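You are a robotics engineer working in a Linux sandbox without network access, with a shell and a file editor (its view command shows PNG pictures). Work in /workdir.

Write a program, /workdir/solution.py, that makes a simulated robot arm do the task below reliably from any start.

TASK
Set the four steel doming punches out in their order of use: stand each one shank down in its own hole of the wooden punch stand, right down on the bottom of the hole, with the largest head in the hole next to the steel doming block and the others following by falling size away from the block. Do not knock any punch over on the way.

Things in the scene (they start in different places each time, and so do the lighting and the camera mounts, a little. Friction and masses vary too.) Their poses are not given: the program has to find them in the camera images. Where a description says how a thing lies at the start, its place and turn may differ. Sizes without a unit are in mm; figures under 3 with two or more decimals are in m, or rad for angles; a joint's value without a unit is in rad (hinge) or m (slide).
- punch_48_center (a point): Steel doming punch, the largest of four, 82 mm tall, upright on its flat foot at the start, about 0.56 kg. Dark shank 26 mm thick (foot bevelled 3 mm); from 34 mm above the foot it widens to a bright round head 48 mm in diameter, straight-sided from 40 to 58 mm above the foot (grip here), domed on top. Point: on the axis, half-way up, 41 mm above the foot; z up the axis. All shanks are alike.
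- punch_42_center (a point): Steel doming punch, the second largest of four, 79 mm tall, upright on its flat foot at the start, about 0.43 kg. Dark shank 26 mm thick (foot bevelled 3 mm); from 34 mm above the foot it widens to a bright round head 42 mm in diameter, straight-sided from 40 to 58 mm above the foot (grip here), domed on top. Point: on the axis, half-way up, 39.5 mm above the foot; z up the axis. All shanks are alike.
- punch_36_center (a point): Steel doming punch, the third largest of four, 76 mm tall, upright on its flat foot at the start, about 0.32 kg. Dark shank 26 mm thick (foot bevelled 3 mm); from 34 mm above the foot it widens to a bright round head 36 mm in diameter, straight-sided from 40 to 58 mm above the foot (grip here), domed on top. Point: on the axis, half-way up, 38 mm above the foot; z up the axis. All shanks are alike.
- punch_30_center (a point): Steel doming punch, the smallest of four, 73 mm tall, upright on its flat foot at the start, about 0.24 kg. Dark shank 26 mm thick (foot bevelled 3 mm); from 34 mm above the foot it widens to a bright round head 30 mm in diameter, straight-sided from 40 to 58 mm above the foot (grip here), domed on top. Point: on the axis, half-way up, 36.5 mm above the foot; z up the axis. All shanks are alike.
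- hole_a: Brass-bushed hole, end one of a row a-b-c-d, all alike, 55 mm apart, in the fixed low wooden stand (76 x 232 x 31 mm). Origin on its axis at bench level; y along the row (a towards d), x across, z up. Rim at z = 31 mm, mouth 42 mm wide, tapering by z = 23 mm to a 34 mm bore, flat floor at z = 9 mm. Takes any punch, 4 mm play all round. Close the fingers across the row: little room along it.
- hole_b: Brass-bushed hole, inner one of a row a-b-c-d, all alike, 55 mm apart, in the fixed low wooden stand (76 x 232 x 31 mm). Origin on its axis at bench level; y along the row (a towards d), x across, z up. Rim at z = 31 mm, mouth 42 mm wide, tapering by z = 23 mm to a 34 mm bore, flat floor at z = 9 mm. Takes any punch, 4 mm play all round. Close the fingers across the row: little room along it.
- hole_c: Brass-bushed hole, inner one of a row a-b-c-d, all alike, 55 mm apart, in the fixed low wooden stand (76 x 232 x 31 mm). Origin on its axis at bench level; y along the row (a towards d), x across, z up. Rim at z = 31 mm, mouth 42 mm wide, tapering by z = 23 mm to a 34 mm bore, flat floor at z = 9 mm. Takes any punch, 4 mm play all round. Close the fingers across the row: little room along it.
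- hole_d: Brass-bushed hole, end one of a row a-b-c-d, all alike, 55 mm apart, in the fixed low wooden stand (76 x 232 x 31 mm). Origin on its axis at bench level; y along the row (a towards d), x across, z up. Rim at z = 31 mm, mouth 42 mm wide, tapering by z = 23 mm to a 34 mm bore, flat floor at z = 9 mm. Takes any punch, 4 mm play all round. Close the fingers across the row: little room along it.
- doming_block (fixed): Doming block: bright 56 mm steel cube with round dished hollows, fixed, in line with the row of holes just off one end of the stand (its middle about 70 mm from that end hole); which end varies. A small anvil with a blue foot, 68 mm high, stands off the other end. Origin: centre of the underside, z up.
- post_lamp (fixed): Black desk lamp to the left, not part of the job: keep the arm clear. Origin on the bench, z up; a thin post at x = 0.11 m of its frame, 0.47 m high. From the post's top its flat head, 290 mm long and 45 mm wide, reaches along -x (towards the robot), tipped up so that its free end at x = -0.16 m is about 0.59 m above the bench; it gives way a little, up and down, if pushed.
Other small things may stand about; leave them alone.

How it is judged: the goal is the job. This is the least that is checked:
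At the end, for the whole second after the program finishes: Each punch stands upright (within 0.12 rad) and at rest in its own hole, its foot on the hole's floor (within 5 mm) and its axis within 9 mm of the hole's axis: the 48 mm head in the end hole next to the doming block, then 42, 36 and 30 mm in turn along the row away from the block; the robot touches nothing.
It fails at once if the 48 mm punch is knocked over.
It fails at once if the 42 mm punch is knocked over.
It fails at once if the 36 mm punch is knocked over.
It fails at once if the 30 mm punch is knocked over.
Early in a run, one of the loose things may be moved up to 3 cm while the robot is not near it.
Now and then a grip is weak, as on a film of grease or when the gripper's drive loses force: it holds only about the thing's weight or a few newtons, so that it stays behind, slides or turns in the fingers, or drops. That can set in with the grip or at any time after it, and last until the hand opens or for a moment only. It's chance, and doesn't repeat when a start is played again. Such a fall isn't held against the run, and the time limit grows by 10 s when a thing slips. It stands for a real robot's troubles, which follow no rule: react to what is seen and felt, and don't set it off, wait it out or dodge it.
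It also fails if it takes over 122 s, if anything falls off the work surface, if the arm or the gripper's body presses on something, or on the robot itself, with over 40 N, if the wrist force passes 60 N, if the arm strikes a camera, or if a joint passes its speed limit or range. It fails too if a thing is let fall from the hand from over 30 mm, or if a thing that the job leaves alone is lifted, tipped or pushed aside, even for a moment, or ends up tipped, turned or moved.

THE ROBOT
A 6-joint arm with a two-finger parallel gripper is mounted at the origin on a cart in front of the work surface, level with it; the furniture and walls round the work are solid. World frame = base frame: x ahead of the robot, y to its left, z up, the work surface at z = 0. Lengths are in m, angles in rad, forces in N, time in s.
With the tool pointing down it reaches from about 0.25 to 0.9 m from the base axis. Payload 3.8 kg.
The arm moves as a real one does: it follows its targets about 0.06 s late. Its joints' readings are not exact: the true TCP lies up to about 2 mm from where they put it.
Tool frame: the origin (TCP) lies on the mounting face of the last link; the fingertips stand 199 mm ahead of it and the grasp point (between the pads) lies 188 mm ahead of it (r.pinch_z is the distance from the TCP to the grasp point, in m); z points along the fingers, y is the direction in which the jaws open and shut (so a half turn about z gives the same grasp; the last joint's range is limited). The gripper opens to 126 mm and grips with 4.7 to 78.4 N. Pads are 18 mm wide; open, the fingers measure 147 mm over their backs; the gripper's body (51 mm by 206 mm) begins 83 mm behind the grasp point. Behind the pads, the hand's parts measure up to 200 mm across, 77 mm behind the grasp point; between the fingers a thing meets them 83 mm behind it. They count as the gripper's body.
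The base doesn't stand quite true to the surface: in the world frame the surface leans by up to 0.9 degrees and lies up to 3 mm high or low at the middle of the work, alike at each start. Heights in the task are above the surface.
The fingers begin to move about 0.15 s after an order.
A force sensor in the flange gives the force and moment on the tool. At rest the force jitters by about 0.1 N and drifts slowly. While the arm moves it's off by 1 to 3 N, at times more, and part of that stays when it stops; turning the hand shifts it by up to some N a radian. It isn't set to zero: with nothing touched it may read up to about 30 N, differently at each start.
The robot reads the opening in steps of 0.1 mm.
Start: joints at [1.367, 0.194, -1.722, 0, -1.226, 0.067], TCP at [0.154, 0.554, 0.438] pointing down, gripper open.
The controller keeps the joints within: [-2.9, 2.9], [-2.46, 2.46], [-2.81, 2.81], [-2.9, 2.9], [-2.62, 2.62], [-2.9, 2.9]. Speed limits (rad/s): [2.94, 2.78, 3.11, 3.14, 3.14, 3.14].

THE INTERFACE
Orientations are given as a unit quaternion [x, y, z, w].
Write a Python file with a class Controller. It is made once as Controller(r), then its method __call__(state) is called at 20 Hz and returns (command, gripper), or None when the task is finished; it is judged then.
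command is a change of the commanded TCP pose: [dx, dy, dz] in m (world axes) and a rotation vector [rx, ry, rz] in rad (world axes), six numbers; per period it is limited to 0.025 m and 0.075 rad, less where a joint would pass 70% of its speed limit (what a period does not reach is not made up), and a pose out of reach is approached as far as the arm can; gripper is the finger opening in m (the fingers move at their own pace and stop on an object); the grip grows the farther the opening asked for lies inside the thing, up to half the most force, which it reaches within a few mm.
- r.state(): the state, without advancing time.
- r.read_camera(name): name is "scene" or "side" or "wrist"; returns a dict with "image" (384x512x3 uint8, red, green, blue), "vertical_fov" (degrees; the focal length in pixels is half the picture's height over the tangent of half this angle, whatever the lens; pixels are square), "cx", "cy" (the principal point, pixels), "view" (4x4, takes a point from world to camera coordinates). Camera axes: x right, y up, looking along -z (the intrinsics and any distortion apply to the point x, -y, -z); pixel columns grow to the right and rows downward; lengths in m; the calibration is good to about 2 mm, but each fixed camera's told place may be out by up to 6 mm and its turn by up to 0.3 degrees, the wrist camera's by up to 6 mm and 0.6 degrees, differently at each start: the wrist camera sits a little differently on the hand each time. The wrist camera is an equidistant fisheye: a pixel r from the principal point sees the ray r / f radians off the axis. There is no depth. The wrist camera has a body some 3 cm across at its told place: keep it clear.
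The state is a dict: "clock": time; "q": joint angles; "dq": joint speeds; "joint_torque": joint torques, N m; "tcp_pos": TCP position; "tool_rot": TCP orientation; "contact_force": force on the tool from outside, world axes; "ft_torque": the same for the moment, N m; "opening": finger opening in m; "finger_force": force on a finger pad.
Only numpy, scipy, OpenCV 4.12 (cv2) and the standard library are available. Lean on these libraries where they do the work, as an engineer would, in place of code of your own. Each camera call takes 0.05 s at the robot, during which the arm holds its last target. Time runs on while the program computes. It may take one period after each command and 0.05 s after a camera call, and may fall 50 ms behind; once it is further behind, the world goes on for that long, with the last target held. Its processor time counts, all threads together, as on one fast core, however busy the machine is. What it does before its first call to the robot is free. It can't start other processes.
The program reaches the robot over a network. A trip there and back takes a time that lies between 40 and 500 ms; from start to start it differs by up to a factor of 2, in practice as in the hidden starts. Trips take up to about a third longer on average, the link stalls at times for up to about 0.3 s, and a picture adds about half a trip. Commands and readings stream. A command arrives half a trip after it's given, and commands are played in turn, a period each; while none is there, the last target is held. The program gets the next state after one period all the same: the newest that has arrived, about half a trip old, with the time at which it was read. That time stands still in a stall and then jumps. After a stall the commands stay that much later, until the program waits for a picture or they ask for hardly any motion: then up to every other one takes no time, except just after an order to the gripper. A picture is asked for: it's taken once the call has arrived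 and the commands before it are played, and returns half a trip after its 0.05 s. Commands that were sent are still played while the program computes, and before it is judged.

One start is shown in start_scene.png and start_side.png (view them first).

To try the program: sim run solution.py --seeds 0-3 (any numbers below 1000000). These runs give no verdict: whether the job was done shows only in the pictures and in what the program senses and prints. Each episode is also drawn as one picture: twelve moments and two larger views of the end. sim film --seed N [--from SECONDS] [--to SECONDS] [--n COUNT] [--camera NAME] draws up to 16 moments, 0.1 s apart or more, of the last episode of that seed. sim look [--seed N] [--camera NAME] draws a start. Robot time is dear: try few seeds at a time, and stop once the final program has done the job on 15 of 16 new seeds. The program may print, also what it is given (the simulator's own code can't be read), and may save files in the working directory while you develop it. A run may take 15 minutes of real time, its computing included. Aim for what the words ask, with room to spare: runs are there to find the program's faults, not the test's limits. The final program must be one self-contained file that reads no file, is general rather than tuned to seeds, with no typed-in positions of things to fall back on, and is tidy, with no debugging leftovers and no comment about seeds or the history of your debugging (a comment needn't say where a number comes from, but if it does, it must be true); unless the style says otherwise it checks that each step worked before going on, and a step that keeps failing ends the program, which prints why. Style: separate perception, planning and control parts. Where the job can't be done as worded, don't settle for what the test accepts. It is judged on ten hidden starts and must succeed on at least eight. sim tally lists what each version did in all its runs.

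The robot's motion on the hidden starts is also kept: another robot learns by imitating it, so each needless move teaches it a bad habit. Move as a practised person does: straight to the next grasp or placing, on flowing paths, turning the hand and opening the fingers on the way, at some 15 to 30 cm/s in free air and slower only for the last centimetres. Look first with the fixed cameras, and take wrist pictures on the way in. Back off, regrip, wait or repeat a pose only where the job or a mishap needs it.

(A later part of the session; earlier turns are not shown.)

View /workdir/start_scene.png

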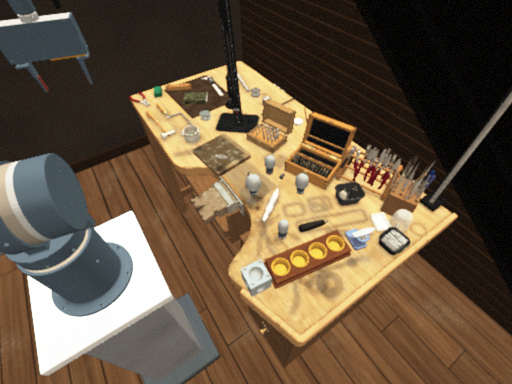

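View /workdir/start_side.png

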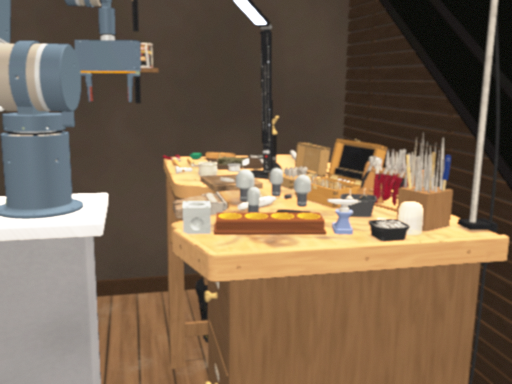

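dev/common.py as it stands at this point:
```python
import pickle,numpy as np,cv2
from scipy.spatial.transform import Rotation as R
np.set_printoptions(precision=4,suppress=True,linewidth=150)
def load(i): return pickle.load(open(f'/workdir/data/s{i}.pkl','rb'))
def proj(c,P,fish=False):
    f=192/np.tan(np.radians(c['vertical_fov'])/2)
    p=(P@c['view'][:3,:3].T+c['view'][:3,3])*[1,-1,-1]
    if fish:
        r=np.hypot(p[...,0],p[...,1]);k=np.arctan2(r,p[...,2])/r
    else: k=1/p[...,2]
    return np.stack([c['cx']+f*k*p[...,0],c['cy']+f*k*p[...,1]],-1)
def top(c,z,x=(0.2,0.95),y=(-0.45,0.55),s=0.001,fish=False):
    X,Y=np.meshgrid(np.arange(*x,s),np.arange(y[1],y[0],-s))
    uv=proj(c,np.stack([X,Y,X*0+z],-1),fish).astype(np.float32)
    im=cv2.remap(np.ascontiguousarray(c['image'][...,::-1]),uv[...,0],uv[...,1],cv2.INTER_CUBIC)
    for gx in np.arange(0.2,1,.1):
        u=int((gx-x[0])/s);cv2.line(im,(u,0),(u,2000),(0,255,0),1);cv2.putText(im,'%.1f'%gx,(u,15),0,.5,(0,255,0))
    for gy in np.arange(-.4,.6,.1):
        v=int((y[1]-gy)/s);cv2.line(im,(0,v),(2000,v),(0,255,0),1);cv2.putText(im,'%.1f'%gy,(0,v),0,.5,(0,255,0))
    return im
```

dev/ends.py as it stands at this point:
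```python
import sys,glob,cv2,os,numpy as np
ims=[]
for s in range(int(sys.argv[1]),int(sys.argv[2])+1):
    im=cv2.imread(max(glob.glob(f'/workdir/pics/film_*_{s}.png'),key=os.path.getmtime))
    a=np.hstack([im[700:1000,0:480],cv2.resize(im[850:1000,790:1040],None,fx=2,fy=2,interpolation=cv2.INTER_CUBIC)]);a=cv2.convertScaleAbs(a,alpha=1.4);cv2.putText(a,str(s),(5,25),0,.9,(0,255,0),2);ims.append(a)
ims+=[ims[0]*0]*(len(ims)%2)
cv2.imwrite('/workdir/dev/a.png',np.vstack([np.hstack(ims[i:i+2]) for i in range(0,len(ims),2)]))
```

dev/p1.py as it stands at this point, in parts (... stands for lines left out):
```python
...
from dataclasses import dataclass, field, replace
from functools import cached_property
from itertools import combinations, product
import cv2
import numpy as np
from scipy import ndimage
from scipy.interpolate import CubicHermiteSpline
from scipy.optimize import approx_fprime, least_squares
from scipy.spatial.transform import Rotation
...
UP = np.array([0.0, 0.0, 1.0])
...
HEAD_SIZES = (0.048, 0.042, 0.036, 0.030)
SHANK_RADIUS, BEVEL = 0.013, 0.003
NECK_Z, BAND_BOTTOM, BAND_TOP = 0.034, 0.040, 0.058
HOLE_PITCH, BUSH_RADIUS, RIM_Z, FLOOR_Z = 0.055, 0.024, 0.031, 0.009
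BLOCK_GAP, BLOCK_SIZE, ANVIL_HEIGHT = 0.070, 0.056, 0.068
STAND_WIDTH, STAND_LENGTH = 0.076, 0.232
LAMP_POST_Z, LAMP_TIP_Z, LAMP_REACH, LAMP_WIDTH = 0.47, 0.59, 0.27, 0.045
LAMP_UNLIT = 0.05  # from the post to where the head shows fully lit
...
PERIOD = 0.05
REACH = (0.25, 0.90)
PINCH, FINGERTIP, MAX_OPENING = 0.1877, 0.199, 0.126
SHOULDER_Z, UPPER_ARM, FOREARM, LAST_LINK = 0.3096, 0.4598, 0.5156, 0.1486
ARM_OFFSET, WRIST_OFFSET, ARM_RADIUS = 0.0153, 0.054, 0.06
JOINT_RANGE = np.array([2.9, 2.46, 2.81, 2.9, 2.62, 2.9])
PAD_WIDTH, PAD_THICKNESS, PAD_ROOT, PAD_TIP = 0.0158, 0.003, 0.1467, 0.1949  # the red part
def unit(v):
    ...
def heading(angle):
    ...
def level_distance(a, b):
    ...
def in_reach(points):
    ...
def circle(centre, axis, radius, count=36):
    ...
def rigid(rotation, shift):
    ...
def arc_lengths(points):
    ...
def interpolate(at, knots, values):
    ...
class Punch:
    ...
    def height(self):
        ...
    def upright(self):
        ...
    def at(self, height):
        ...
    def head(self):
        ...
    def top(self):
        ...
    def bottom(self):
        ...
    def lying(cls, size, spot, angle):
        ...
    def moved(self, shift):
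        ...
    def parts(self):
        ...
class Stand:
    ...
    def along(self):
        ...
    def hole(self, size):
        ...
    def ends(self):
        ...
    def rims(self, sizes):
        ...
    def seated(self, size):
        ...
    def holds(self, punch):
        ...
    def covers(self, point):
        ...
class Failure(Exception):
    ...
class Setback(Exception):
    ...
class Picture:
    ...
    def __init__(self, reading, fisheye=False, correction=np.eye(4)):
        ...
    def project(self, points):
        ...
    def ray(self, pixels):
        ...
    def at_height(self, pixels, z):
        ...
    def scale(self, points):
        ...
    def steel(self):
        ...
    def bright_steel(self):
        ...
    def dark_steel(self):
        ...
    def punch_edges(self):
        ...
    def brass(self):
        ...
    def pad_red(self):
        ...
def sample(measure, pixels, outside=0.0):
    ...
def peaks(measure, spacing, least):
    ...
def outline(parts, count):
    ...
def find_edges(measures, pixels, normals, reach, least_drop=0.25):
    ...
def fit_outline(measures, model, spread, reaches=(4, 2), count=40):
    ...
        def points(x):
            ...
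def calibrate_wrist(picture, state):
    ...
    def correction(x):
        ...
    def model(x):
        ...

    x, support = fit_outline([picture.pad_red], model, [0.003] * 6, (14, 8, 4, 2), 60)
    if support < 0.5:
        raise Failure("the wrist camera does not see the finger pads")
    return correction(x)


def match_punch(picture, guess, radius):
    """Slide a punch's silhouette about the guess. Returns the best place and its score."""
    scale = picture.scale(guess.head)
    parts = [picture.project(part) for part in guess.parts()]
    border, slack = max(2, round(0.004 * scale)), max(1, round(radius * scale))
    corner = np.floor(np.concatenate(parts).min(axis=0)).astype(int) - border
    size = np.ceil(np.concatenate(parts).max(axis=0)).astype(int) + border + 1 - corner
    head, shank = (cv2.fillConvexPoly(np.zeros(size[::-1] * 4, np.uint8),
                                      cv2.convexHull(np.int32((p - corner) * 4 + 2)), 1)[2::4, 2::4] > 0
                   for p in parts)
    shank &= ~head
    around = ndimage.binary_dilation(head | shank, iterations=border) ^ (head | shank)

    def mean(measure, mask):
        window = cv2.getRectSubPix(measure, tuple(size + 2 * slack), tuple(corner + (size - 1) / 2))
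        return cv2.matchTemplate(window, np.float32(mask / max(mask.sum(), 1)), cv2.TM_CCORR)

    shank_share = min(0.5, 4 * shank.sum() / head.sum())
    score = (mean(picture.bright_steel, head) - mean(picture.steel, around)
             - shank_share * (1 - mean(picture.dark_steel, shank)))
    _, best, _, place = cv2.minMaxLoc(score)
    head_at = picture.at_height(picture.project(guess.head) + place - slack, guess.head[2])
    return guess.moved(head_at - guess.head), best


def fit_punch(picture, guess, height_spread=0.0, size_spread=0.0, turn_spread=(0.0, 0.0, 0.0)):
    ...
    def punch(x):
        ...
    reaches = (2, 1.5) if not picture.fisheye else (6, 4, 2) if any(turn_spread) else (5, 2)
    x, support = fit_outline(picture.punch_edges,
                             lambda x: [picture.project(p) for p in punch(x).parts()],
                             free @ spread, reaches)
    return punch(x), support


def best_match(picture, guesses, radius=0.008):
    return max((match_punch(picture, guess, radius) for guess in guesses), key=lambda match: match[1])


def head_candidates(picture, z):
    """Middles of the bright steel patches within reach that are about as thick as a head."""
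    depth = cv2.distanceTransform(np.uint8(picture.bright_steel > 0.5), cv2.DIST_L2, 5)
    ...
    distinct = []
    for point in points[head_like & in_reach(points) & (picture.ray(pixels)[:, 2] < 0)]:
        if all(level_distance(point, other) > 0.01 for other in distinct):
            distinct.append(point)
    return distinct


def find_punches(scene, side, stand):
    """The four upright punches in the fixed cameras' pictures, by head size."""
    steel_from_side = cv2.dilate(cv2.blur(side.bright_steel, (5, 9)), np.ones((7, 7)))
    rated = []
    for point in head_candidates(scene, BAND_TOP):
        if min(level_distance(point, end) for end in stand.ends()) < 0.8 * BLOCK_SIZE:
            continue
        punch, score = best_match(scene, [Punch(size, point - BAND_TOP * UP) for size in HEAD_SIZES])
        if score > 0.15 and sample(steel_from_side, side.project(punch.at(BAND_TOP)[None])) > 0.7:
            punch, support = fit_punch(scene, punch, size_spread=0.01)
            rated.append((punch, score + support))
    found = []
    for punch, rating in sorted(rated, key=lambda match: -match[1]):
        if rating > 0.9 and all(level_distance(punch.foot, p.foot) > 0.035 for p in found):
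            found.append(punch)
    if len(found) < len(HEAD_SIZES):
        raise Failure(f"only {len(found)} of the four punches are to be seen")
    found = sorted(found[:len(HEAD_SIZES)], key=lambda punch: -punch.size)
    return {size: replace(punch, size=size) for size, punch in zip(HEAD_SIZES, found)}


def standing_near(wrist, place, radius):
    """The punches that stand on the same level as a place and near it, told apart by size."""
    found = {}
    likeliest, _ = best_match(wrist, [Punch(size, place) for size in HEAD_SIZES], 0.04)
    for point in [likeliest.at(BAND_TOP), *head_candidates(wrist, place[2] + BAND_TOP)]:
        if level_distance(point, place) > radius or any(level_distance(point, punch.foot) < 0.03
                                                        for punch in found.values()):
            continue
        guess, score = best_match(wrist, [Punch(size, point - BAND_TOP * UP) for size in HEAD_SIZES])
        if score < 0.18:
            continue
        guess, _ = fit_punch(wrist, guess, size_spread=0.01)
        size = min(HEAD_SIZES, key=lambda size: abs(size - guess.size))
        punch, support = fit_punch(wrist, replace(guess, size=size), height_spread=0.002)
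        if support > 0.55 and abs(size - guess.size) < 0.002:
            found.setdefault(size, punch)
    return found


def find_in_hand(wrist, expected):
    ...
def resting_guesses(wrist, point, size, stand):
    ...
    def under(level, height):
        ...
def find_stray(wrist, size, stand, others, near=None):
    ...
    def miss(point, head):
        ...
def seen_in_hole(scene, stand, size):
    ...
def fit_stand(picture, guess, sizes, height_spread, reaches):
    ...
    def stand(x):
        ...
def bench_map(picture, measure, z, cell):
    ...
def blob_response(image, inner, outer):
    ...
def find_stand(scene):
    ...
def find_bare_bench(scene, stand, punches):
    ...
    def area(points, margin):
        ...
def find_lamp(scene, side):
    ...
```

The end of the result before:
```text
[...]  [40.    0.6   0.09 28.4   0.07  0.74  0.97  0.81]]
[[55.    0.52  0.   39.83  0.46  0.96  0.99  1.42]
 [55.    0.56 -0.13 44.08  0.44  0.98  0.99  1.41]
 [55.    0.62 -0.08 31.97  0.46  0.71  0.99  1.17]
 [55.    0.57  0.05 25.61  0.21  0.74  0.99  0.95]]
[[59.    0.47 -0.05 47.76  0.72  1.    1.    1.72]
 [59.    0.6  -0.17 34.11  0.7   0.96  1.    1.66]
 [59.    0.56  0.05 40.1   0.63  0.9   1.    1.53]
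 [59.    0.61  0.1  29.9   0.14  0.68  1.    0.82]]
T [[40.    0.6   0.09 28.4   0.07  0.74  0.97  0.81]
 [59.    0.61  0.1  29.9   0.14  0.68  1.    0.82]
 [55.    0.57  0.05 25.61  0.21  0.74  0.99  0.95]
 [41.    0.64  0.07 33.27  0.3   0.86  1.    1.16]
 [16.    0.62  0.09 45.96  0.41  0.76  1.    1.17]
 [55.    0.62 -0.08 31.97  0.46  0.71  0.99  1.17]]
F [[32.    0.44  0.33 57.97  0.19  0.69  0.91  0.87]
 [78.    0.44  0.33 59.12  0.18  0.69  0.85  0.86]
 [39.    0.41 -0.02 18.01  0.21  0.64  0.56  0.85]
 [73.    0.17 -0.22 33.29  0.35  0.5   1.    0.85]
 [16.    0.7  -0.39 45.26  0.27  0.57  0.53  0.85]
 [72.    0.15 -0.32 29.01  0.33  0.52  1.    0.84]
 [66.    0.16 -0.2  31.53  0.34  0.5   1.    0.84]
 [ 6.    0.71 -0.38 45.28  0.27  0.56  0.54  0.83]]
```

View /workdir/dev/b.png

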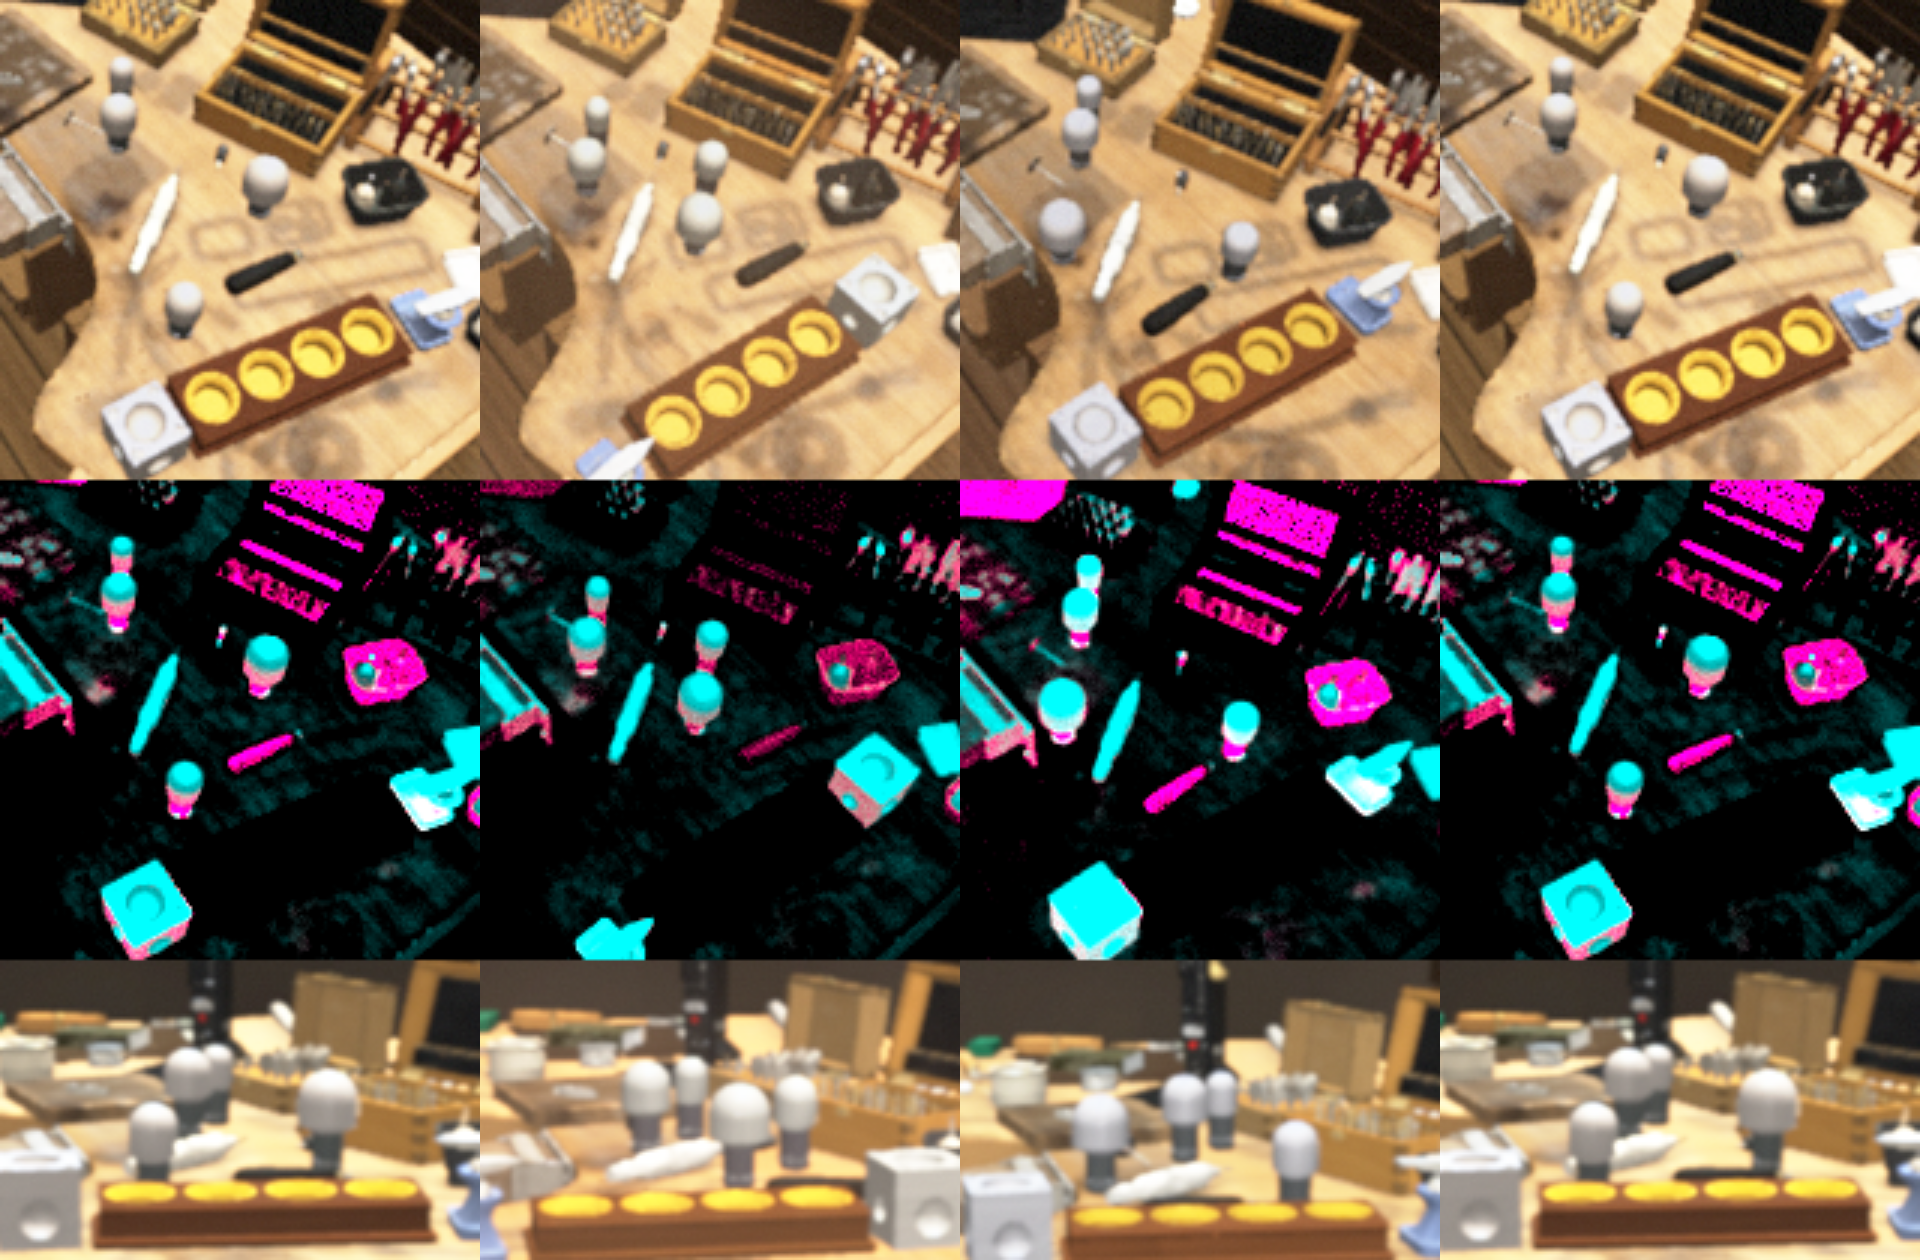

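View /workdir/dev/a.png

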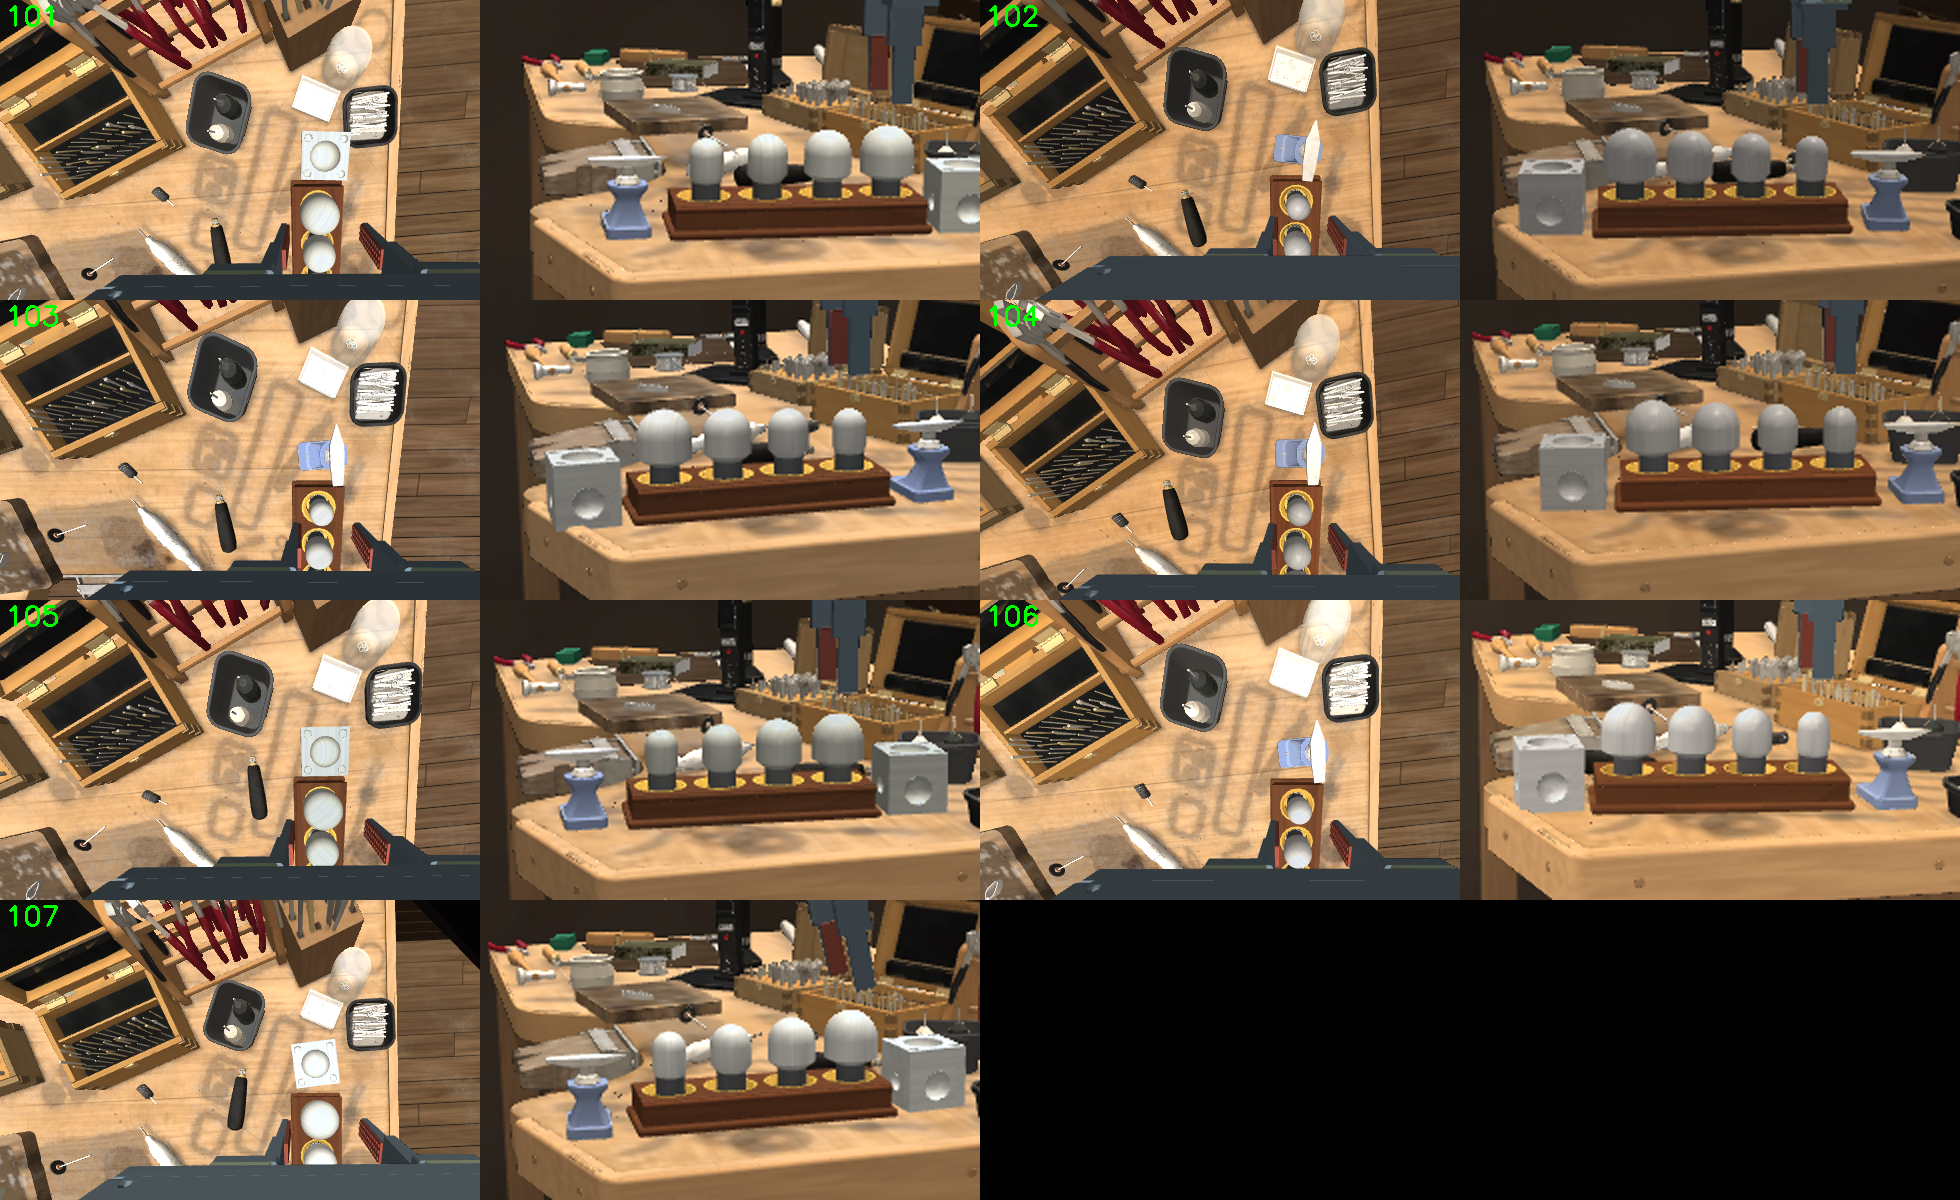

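```bash
cd /workdir; python3 - <<'E'
def rep(s,a,b):
    assert a in s,a
    return s.replace(a,b)
s=open('dev/p1.py').read()
a=s.index('def match_punch');b=s.index('    def mean(measure, mask)')
s=s[:a]+'''def match_punch(picture, guess, radius, in_front=()):
    """Slide a punch's silhouette about the guess. Returns the best place and its score.

    What the punches `in_front` cover is left out of the score.
    """
    scale = picture.scale(guess.head)
    parts = [picture.project(part) for part in guess.parts()]
    border, slack = max(2, round(0.004 * scale)), max(1, round(radius * scale))
    corner = np.floor(np.concatenate(parts).min(axis=0)).astype(int) - border
    size = np.ceil(np.concatenate(parts).max(axis=0)).astype(int) + border + 1 - corner

    def silhouette(pixels):
        hull = cv2.convexHull(np.int32((pixels - corner) * 4 + 2))
        return cv2.fillConvexPoly(np.zeros(size[::-1] * 4, np.uint8), hull, 1)[2::4, 2::4] > 0

    head, shank = map(silhouette, parts)
    shank &= ~head
    around = ndimage.binary_dilation(head | shank, iterations=border) ^ (head | shank)
    for other in in_front:
        free = ~ndimage.binary_dilation(silhouette(picture.project(other.parts()[0])))
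        shank, around = shank & free, around & free

'''+s[b:]
s=rep(s,'''def best_match(picture, guesses, radius=0.008):
    return max((match_punch(picture, guess, radius) for guess in guesses), key=lambda match: match[1])''','''def best_match(picture, guesses, radius=0.008, in_front=()):
    return max((match_punch(picture, guess, radius, in_front) for guess in guesses),
               key=lambda match: match[1])''')
a=s.index('def find_punches');b=s.index('def standing_near')
s=s[:a]+'''def uncovered_share(picture, punch, in_front):
    """The share of a punch's outline that the heads of others leave in view."""
    parts = [picture.project(part) for part in punch.parts()]
    a, b, weight, _ = outline(parts, 40)
    cloud = np.concatenate(parts)
    heads = [cv2.convexHull(np.float32(picture.project(other.parts()[0]))) for other in in_front]
    return np.mean([all(cv2.pointPolygonTest(head, tuple(point), True) < -1.5 for head in heads)
                    for point in cloud[a] + weight * (cloud[b] - cloud[a])])


def find_punches(scene, side, stand):
    """The four upright punches in the fixed cameras' pictures, by head size.

    The clearest is taken first; those that it partly covers are then rated again.
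    """
    steel_from_side = cv2.dilate(cv2.blur(side.bright_steel, (5, 9)), np.ones((7, 7)))
    found = []

    def rate(point):
        guesses = [Punch(size, point - BAND_TOP * UP) for size in HEAD_SIZES]
        punch, score = best_match(scene, guesses, in_front=found)
        if score < 0.1 or sample(steel_from_side, side.project(punch.at(BAND_TOP)[None])) < 0.7:
            return 0.0, punch, point
        punch, support = fit_punch(scene, punch, size_spread=0.01)
        return score + min(support / max(uncovered_share(scene, punch, found), 0.6), 1), punch, point

    rated = [rate(point) for point in head_candidates(scene, BAND_TOP)
             if all(level_distance(point, end) > 0.8 * BLOCK_SIZE for end in stand.ends())]
    while len(found) < len(HEAD_SIZES):
        rating, best, _ = max(rated, key=lambda entry: entry[0], default=(0.0, None, None))
        if rating < 0.9:
            raise Failure(f"only {len(found)} of the four punches are to be seen")
        found.append(best)
        rated = [rate(entry[2]) if 0.02 < level_distance(entry[2], best.foot) < 0.1 else entry
                 for entry in rated]
        rated = [entry for entry in rated
                 if all(level_distance(entry[1].foot, punch.foot) > 0.04 for punch in found)]
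    found.sort(key=lambda punch: -punch.size)
    return {size: replace(punch, size=size) for size, punch in zip(HEAD_SIZES, found)}


'''+s[b:]
open('dev/p1.py','w').write(s)
E
cat dev/p1.py dev/p2.py dev/p3.py > dev/sol.py
sed 's/^        found.append(best)/        found.append(best); LOG.append((rating,best.size))/; s/^    found.sort(key=lambda punch: -punch.size)/    REST.append(max(e[0] for e in rated))\n&/' dev/sol.py > dev/sol2.py; echo 'LOG=[];REST=[]' >> dev/sol2.py
cat > dev/t14.py <<'E'
from common import *
from sol2 import *
import time
L=[];t=time.time()
for i in range(90):
    d=load(i);sc=Picture(d['scene']);sd=Picture(d['side']);st=find_stand(sc);P=find_punches(sc,sd,st);L.append(find_lamp(sc,sd)[-1]);C=calibrate_wrist(Picture(d['wrist'],True),d['state'])
    blue=[sample(cv2.blur(sd.blue-sd.red,(9,9)),sd.project((e+.025*UP)[None]))[0] for e in st.ends()]
    if not all(.37<p.foot[0]<.68 and -.25<p.foot[1]<.14 for p in P.values()) or blue[1]-blue[0]<15 or np.abs(C[:3,3]).max()>.0065: print('BAD',i,blue,C[:3,3])
    assert len(find_bare_bench(sc,st,P.values())[0])>300
a=np.array(LOG);print(np.sort(a[:,0])[:6],np.sort(REST)[-6:],np.sort(np.diff(np.sort(a[:,1].reshape(-1,4))).ravel())[:4],np.min(L,0),np.max(L,0),(time.time()-t)/90)
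E
python3 dev/t14.py
```

```text
BAD 15 [np.float32(-9.048442), np.float32(1.1887171)] [-0.0049 -0.0004 -0.0032]
BAD 19 [np.float32(-11.294476), np.float32(-9.741127)] [-0.0022  0.0016  0.0008]
BAD 22 [np.float32(-9.6385355), np.float32(0.7373487)] [0.0007 0.0017 0.0028]
BAD 34 [np.float32(-17.921465), np.float32(-21.866705)] [-0.0029  0.0039  0.0006]
BAD 52 [np.float32(1.8545928), np.float32(-0.34061518)] [-0.      0.0026  0.006 ]
BAD 53 [np.float32(-6.298652), np.float32(-42.861427)] [ 0.     -0.0021  0.0028]
BAD 54 [np.float32(0.0468201), np.float32(-15.600049)] [-0.0026 -0.0003  0.0042]
BAD 59 [np.float32(1.3774359), np.float32(-18.805792)] [-0.001  -0.0029  0.0012]
BAD 67 [np.float32(-14.968963), np.float32(-1.4164007)] [0.0037 0.0031 0.0034]
BAD 69 [np.float32(0.35889706), np.float32(-34.42247)] [ 0.0009 -0.0051 -0.0006]
BAD 72 [np.float32(-6.84561), np.float32(-31.35318)] [ 0.0007 -0.0012 -0.0043]
BAD 74 [np.float32(-8.465603), np.float32(-20.343004)] [-0.0004 -0.0041  0.0036]
BAD 76 [np.float32(9.292568), np.float32(0.13438669)] [-0.0027  0.0015 -0.0005]
BAD 81 [np.float32(-1.0168298), np.float32(-0.10621535)] [ 0.0029 -0.0014 -0.0033]
BAD 84 [np.float32(-8.041496), np.float32(-24.558365)] [-0.0015  0.0017  0.0024]
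BAD 89 [np.float32(-4.528766), np.float32(0.4564954)] [-0.      0.0051 -0.0008]
[1.158  1.3315 1.34   1.345  1.3533 1.354 ] [0.8398 0.8428 0.8488 0.8615 0.869  0.8713] [0.0033 0.0033 0.0034 0.0035] [0.4405 0.1405 0.59  ] [0.4634 0.1722 0.59  ] 0.526020097732544
```

```bash
cd /workdir; cat > dev/t15.py <<'E'
from common import *
from sol import *
ims=[]
for i in range(90):
    d=load(i);sc=Picture(d['scene']);st=find_stand(sc)
    ims.append(cv2.resize(cv2.getRectSubPix(np.ascontiguousarray(d['scene']['image'][...,::-1]),(44,44),tuple(sc.project(st.ends()[0]+.04*UP))),None,fx=2,fy=2))
cv2.imwrite('dev/b.png',np.vstack([np.hstack(ims[i:i+15]) for i in range(0,90,15)]))
E
python3 dev/t15.py; cp dev/sol.py solution.py; sim run solution.py --seeds 100 | grep -v drawn; for r in 200-203 204-207; do sim run solution.py --seeds $r | grep -v drawn; done; python3 dev/ends.py 200 207
```

View /workdir/dev/b.png

View /workdir/dev/a.png

```text
seed 100: ran (31.72 s, 0.29 s of it while the program computed)
  peaks (forces smoothed over 0.04 s; joint_speed as a share of its limit): {'wrist_N': 19.56, 'joint_speed': 0.3}
  printed:
    Done: all four punches stand in their holes.
1 run
seed 200: ran (29.34 s, 0.51 s of it while the program computed)
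  peaks (forces smoothed over 0.04 s; joint_speed as a share of its limit): {'wrist_N': 25.33, 'joint_speed': 0.34}
  printed:
    Done: all four punches stand in their holes.
seed 201: ran (30.37 s, 0.41 s of it while the program computed)
  peaks (forces smoothed over 0.04 s; joint_speed as a share of its limit): {'wrist_N': 21.03, 'joint_speed': 0.33}
  printed:
    Done: all four punches stand in their holes.
seed 202: ran (28.85 s, 0.41 s of it while the program computed)
  peaks (forces smoothed over 0.04 s; joint_speed as a share of its limit): {'wrist_N': 21.59, 'joint_speed': 0.37}
  printed:
    Done: all four punches stand in their holes.
seed 203: ran (30.41 s, 0.48 s of it while the program computed)
  peaks (forces smoothed over 0.04 s; joint_speed as a share of its limit): {'wrist_N': 20.78, 'joint_speed': 0.27}
  printed:
    Done: all four punches stand in their holes.
4 run
seed 204: ran (30.01 s, 0.42 s of it while the program computed)
  peaks (forces smoothed over 0.04 s; joint_speed as a share of its limit): {'wrist_N': 14.65, 'joint_speed': 0.37}
  printed:
    Done: all four punches stand in their holes.
seed 205: ran (31.83 s, 0.38 s of it while the program computed)
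  peaks (forces smoothed over 0.04 s; joint_speed as a share of its limit): {'wrist_N': 16.92, 'joint_speed': 0.41}
  printed:
    Done: all four punches stand in their holes.
seed 206: ran (34.57 s, 0.38 s of it while the program computed)
  peaks (forces smoothed over 0.04 s; joint_speed as a share of its limit): {'wrist_N': 21.06, 'joint_speed': 0.41}
  printed:
    13.2 s, 36 mm punch: the grip went weak, so it was set down to be gripped afresh
    28.9 s, 48 mm punch: the grip went weak, so it was set down to be gripped afresh
    Done: all four punches stand in their holes.
seed 207: ran (29.37 s, 0.52 s of it while the program computed)
  peaks (forces smoothed over 0.04 s; joint_speed as a share of its limit): {'wrist_N': 22.57, 'joint_speed': 0.21}
  printed:
    Done: all four punches stand in their holes.
4 run
```

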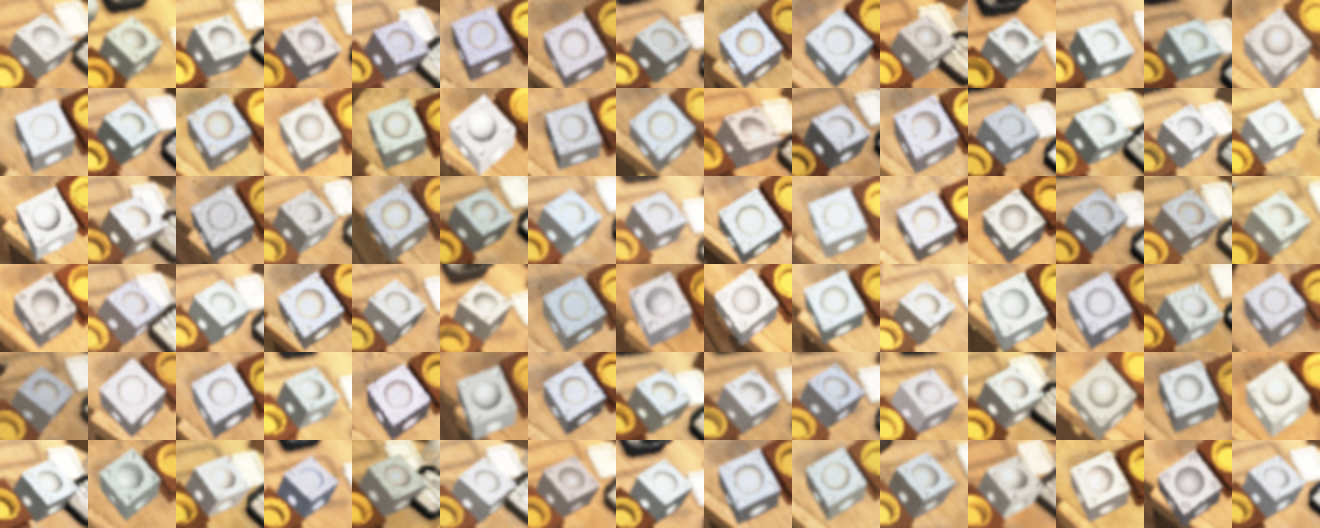

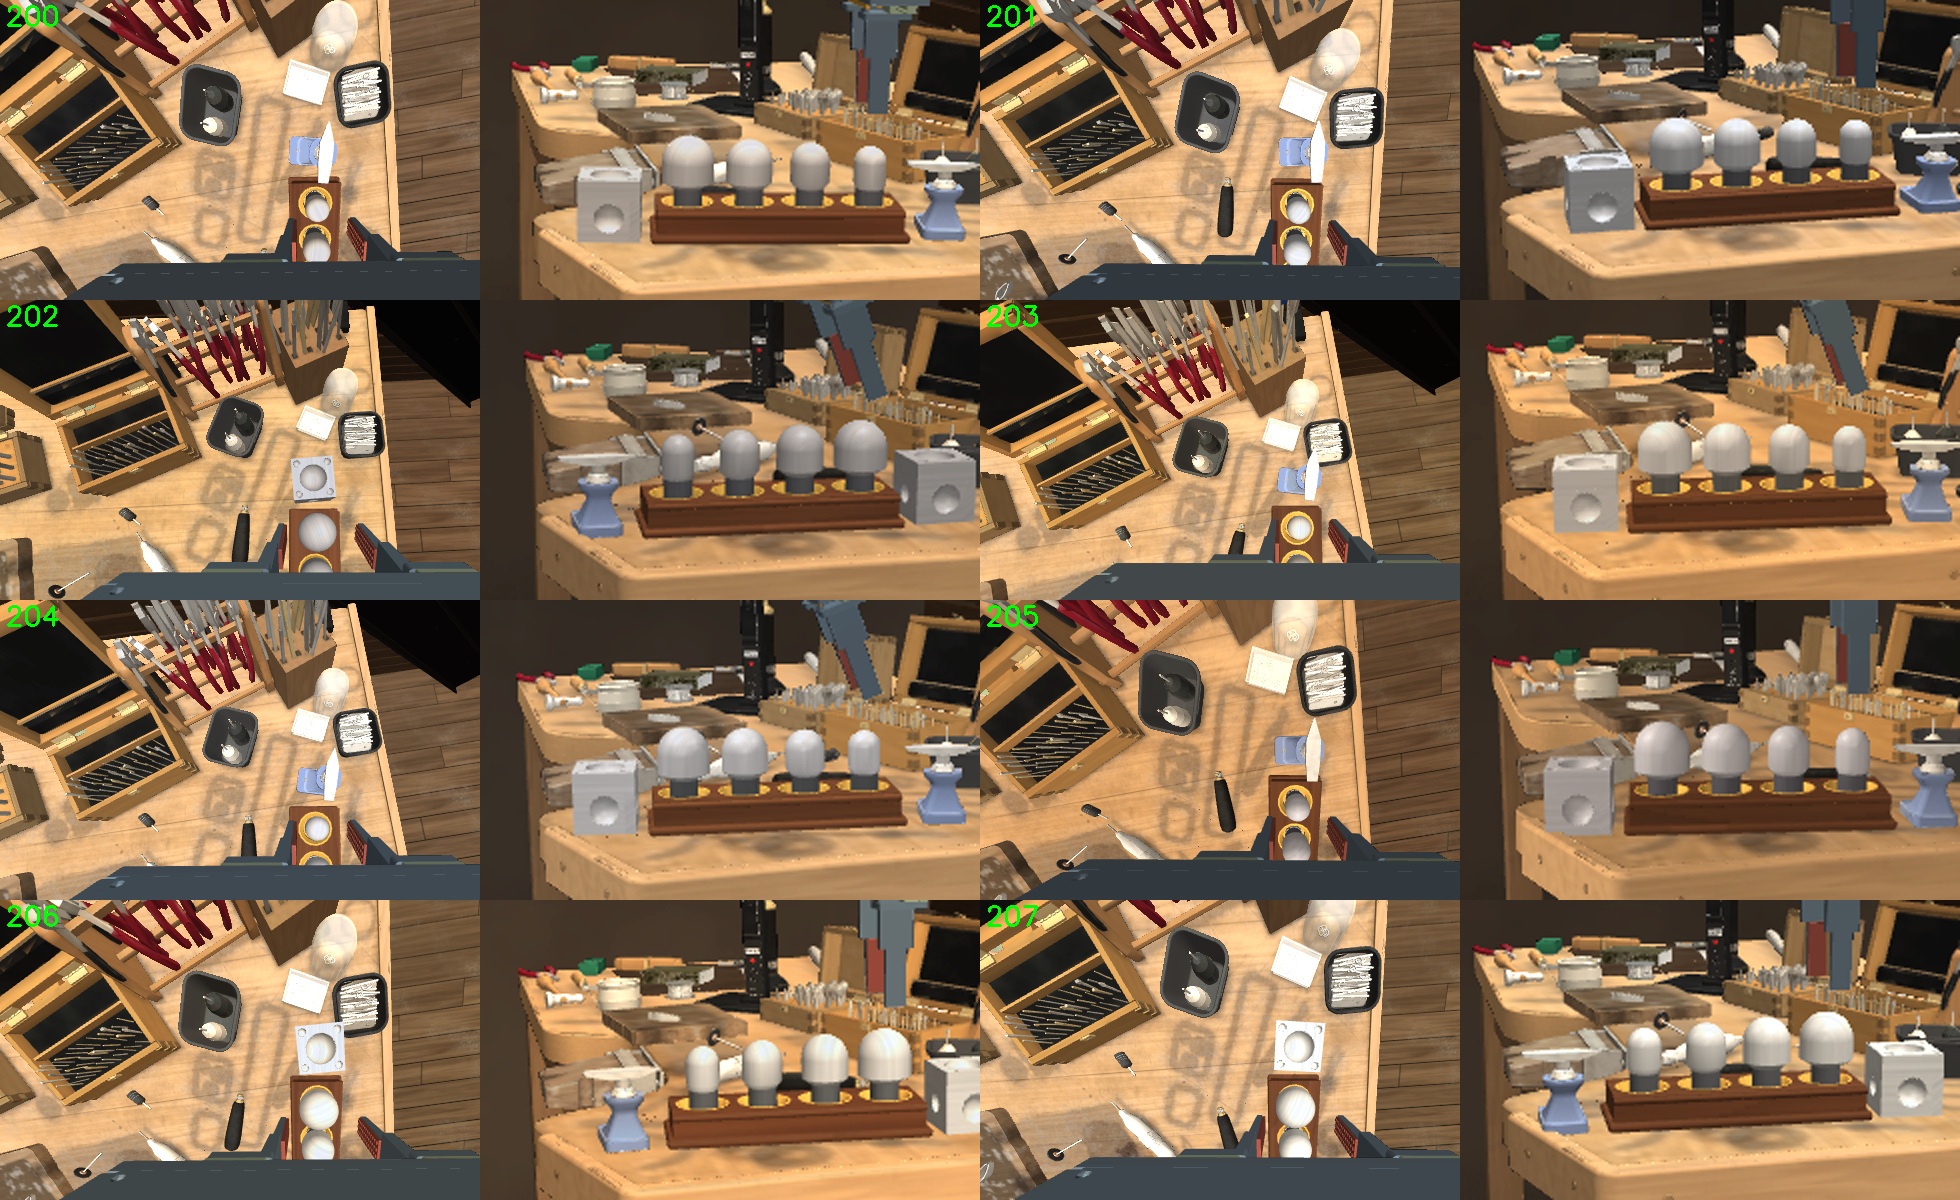

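```bash
cd /workdir; for r in 208-211 212-215; do sim run solution.py --seeds $r | grep -v drawn; done; python3 dev/ends.py 208 215; sim tally | tail -20
python3 - <<'E'
import re,ast
s=open('/workdir/solution.py').read();t=ast.parse(s)
names={n.name for n in ast.walk(t) if isinstance(n,(ast.FunctionDef,ast.ClassDef))}|set(re.findall(r'\b[A-Z][A-Z_]{2,}\b',s))
print('unused:',[n for n in names if len(re.findall(r'\b'+n+r'\b',s))<2]);print(re.findall(r'.*(?:seed|DEBUG|pickle|open\(|print\().*',s))
E
```

View /workdir/dev/a.png

```text
seed 208: ran (29.51 s, 0.57 s of it while the program computed)
  peaks (forces smoothed over 0.04 s; joint_speed as a share of its limit): {'wrist_N': 24.35, 'joint_speed': 0.3}
  printed:
    Done: all four punches stand in their holes.
seed 209: ran (34.83 s, 0.38 s of it while the program computed)
  peaks (forces smoothed over 0.04 s; joint_speed as a share of its limit): {'wrist_N': 21.28, 'joint_speed': 0.21}
  printed:
    6.8 s, 30 mm punch: the grip went weak, so it was set down to be gripped afresh
    14.7 s, 36 mm punch: the grip went weak, so it was set down to be gripped afresh
    Done: all four punches stand in their holes.
seed 210: ran (28.33 s, 0.42 s of it while the program computed)
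  peaks (forces smoothed over 0.04 s; joint_speed as a share of its limit): {'wrist_N': 18.73, 'joint_speed': 0.24}
  printed:
    Done: all four punches stand in their holes.
seed 211: ran (32.33 s, 0.28 s of it while the program computed)
  peaks (forces smoothed over 0.04 s; joint_speed as a share of its limit): {'wrist_N': 34.64, 'joint_speed': 0.41}
  printed:
    6.0 s, 48 mm punch: the grip went weak, so it was set down to be gripped afresh
    14.6 s, 42 mm punch: the grip went weak, so it was set down to be gripped afresh
    Done: all four punches stand in their holes.
4 run
seed 212: ran (30.39 s, 0.43 s of it while the program computed)
  peaks (forces smoothed over 0.04 s; joint_speed as a share of its limit): {'wrist_N': 25.69, 'joint_speed': 0.35}
  printed:
    Done: all four punches stand in their holes.
seed 213: ran (28.72 s, 0.29 s of it while the program computed)
  peaks (forces smoothed over 0.04 s; joint_speed as a share of its limit): {'wrist_N': 19.51, 'joint_speed': 0.34}
  printed:
    Done: all four punches stand in their holes.
seed 214: ran (30.66 s, 0.51 s of it while the program computed)
  peaks (forces smoothed over 0.04 s; joint_speed as a share of its limit): {'wrist_N': 26.26, 'joint_speed': 0.22}
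  printed:
    Done: all four punches stand in their holes.
seed 215: ran (31.14 s, 0.33 s of it while the program computed)
  peaks (forces smoothed over 0.04 s; joint_speed as a share of its limit): {'wrist_N': 21.05, 'joint_speed': 0.28}
  printed:
    5.9 s, 48 mm punch: the grip went weak, so it was set down to be gripped afresh
    Done: all four punches stand in their holes.
4 run
version 1, dev/grab.py: 12 runs, on seeds 0-11; peak wrist force 0 N, highest fall 0 mm, largest shift of a thing to be left alone 0 mm
version 2, dev/explore.py: 1 runs, on seeds 1; peak wrist force 2 N, highest fall 0 mm, largest shift of a thing to be left alone 0 mm
version 3, dev/grab.py: 78 runs, on seeds 12-39,41-89,100; peak wrist force 0 N, highest fall 0 mm, largest shift of a thing to be left alone 0 mm
version 4, dev/logged.py: 2 runs, on seeds 0-1; peak wrist force 50 N, highest fall 0 mm, largest shift of a thing to be left alone 0 mm
version 5, dev/logged.py: 3 runs, on seeds 1-3; peak wrist force 63 N, highest fall 5 mm, largest shift of a thing to be left alone 0 mm
version 6, dev/logged.py: 3 runs, on seeds 1-3; peak wrist force 31 N, highest fall 0 mm, largest shift of a thing to be left alone 0 mm
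version 7, dev/logged.py: 3 runs, on seeds 4-6; peak wrist force 36 N, highest fall 740 mm, largest shift of a thing to be left alone 34 mm
version 8, dev/logged.py: 3 runs, on seeds 7-9; peak wrist force 20 N, highest fall 74 mm, largest shift of a thing to be left alone 0 mm
version 9, dev/logged.py: 1 runs, on seeds 10; peak wrist force 20 N, highest fall 34 mm, largest shift of a thing to be left alone 0 mm
version 10, dev/logged.py: 5 runs, on seeds 13-17; peak wrist force 27 N, highest fall 0 mm, largest shift of a thing to be left alone 0 mm
version 11, solution.py: 8 runs, on seeds 100-107; peak wrist force 24 N, highest fall 0 mm, largest shift of a thing to be left alone 0 mm
version 12, solution.py as it stands: 17 runs, on seeds 100,200-215; peak wrist force 35 N, highest fall 0 mm, largest shift of a thing to be left alone 0 mm
unused: ['TM_CCORR', 'Controller', '__call__']
['            print(f"Stopped: {failure}")', '        print("Done: all four punches stand in their holes.")', '        print(f"{self.state[\'clock\']:.1f} s, {punch_name(size)}: {event}")']
```

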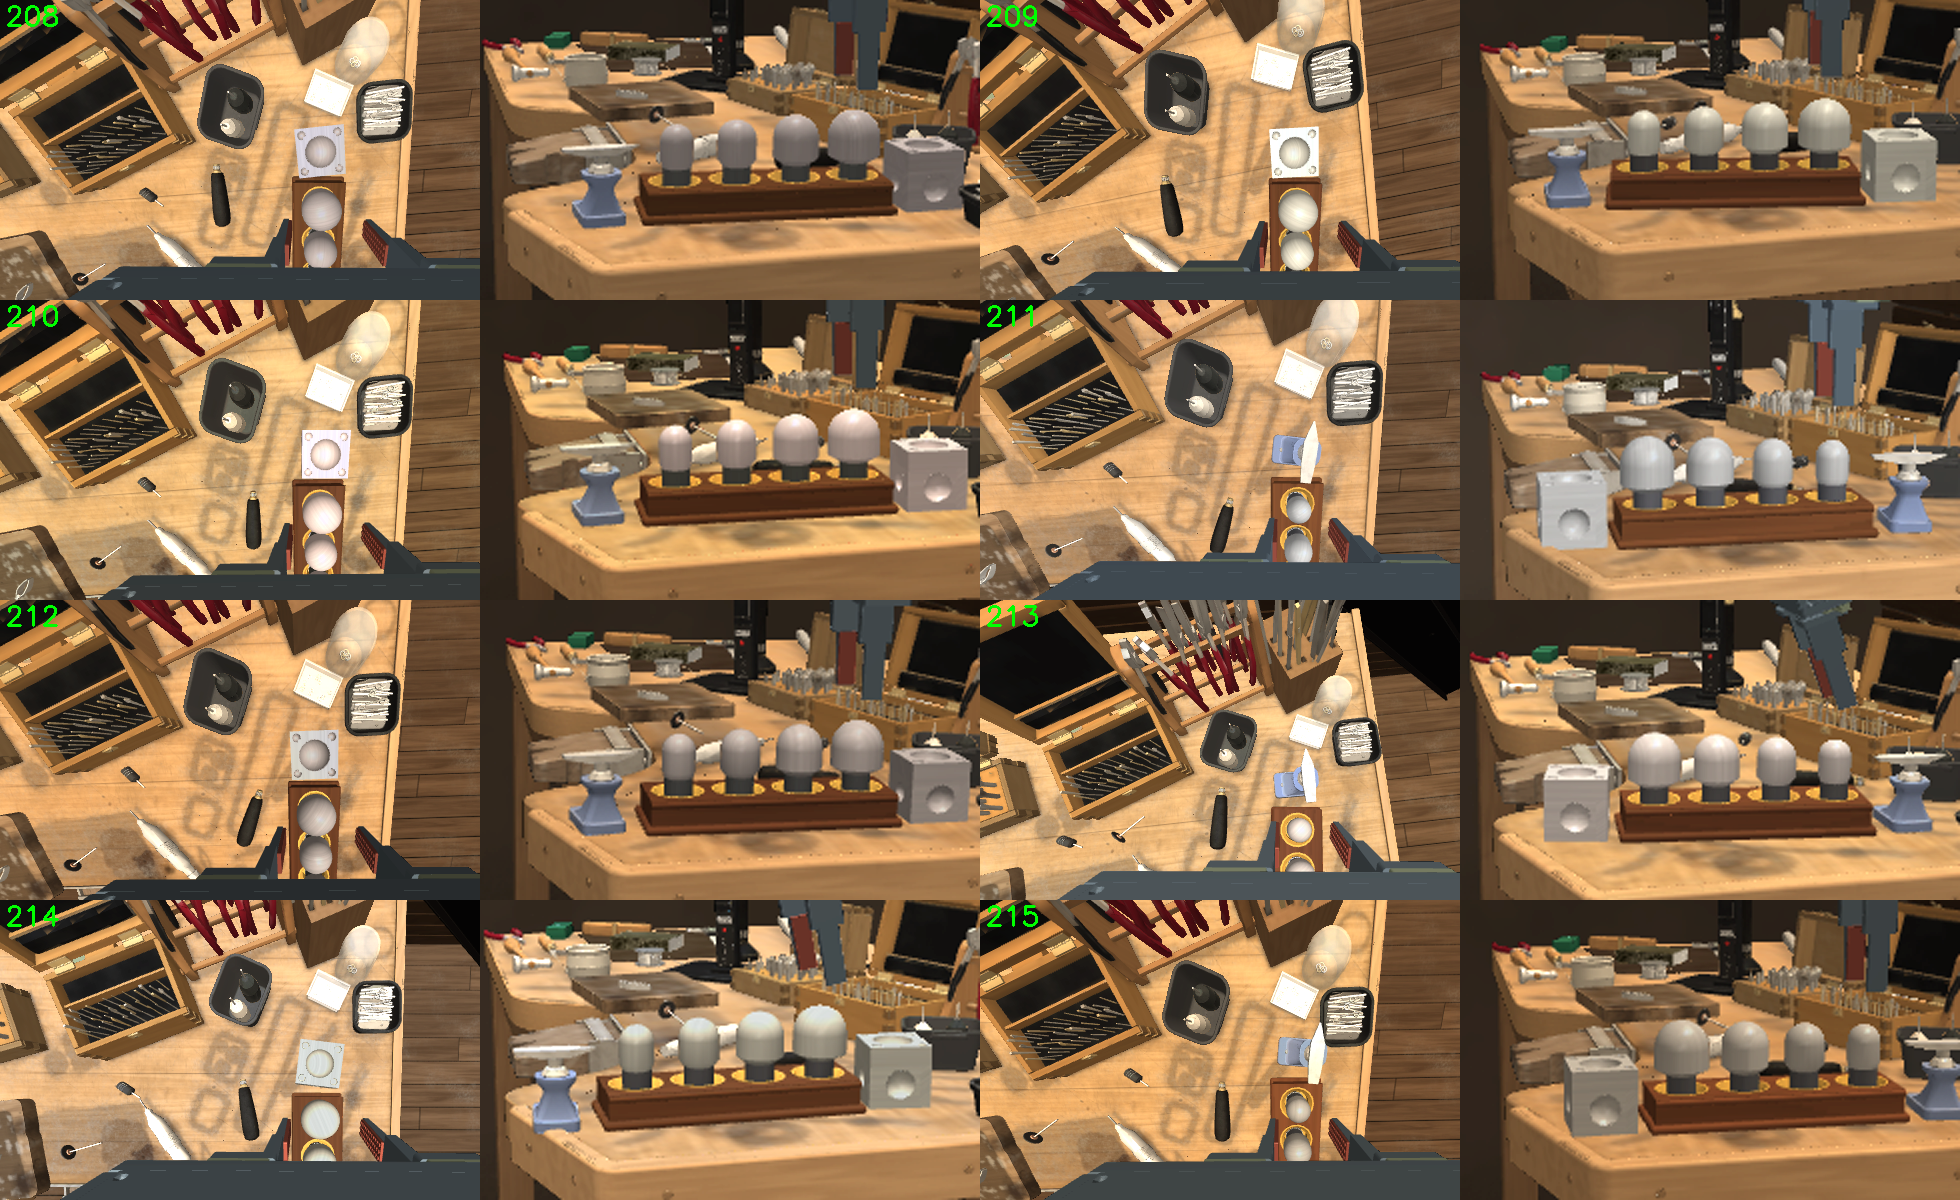

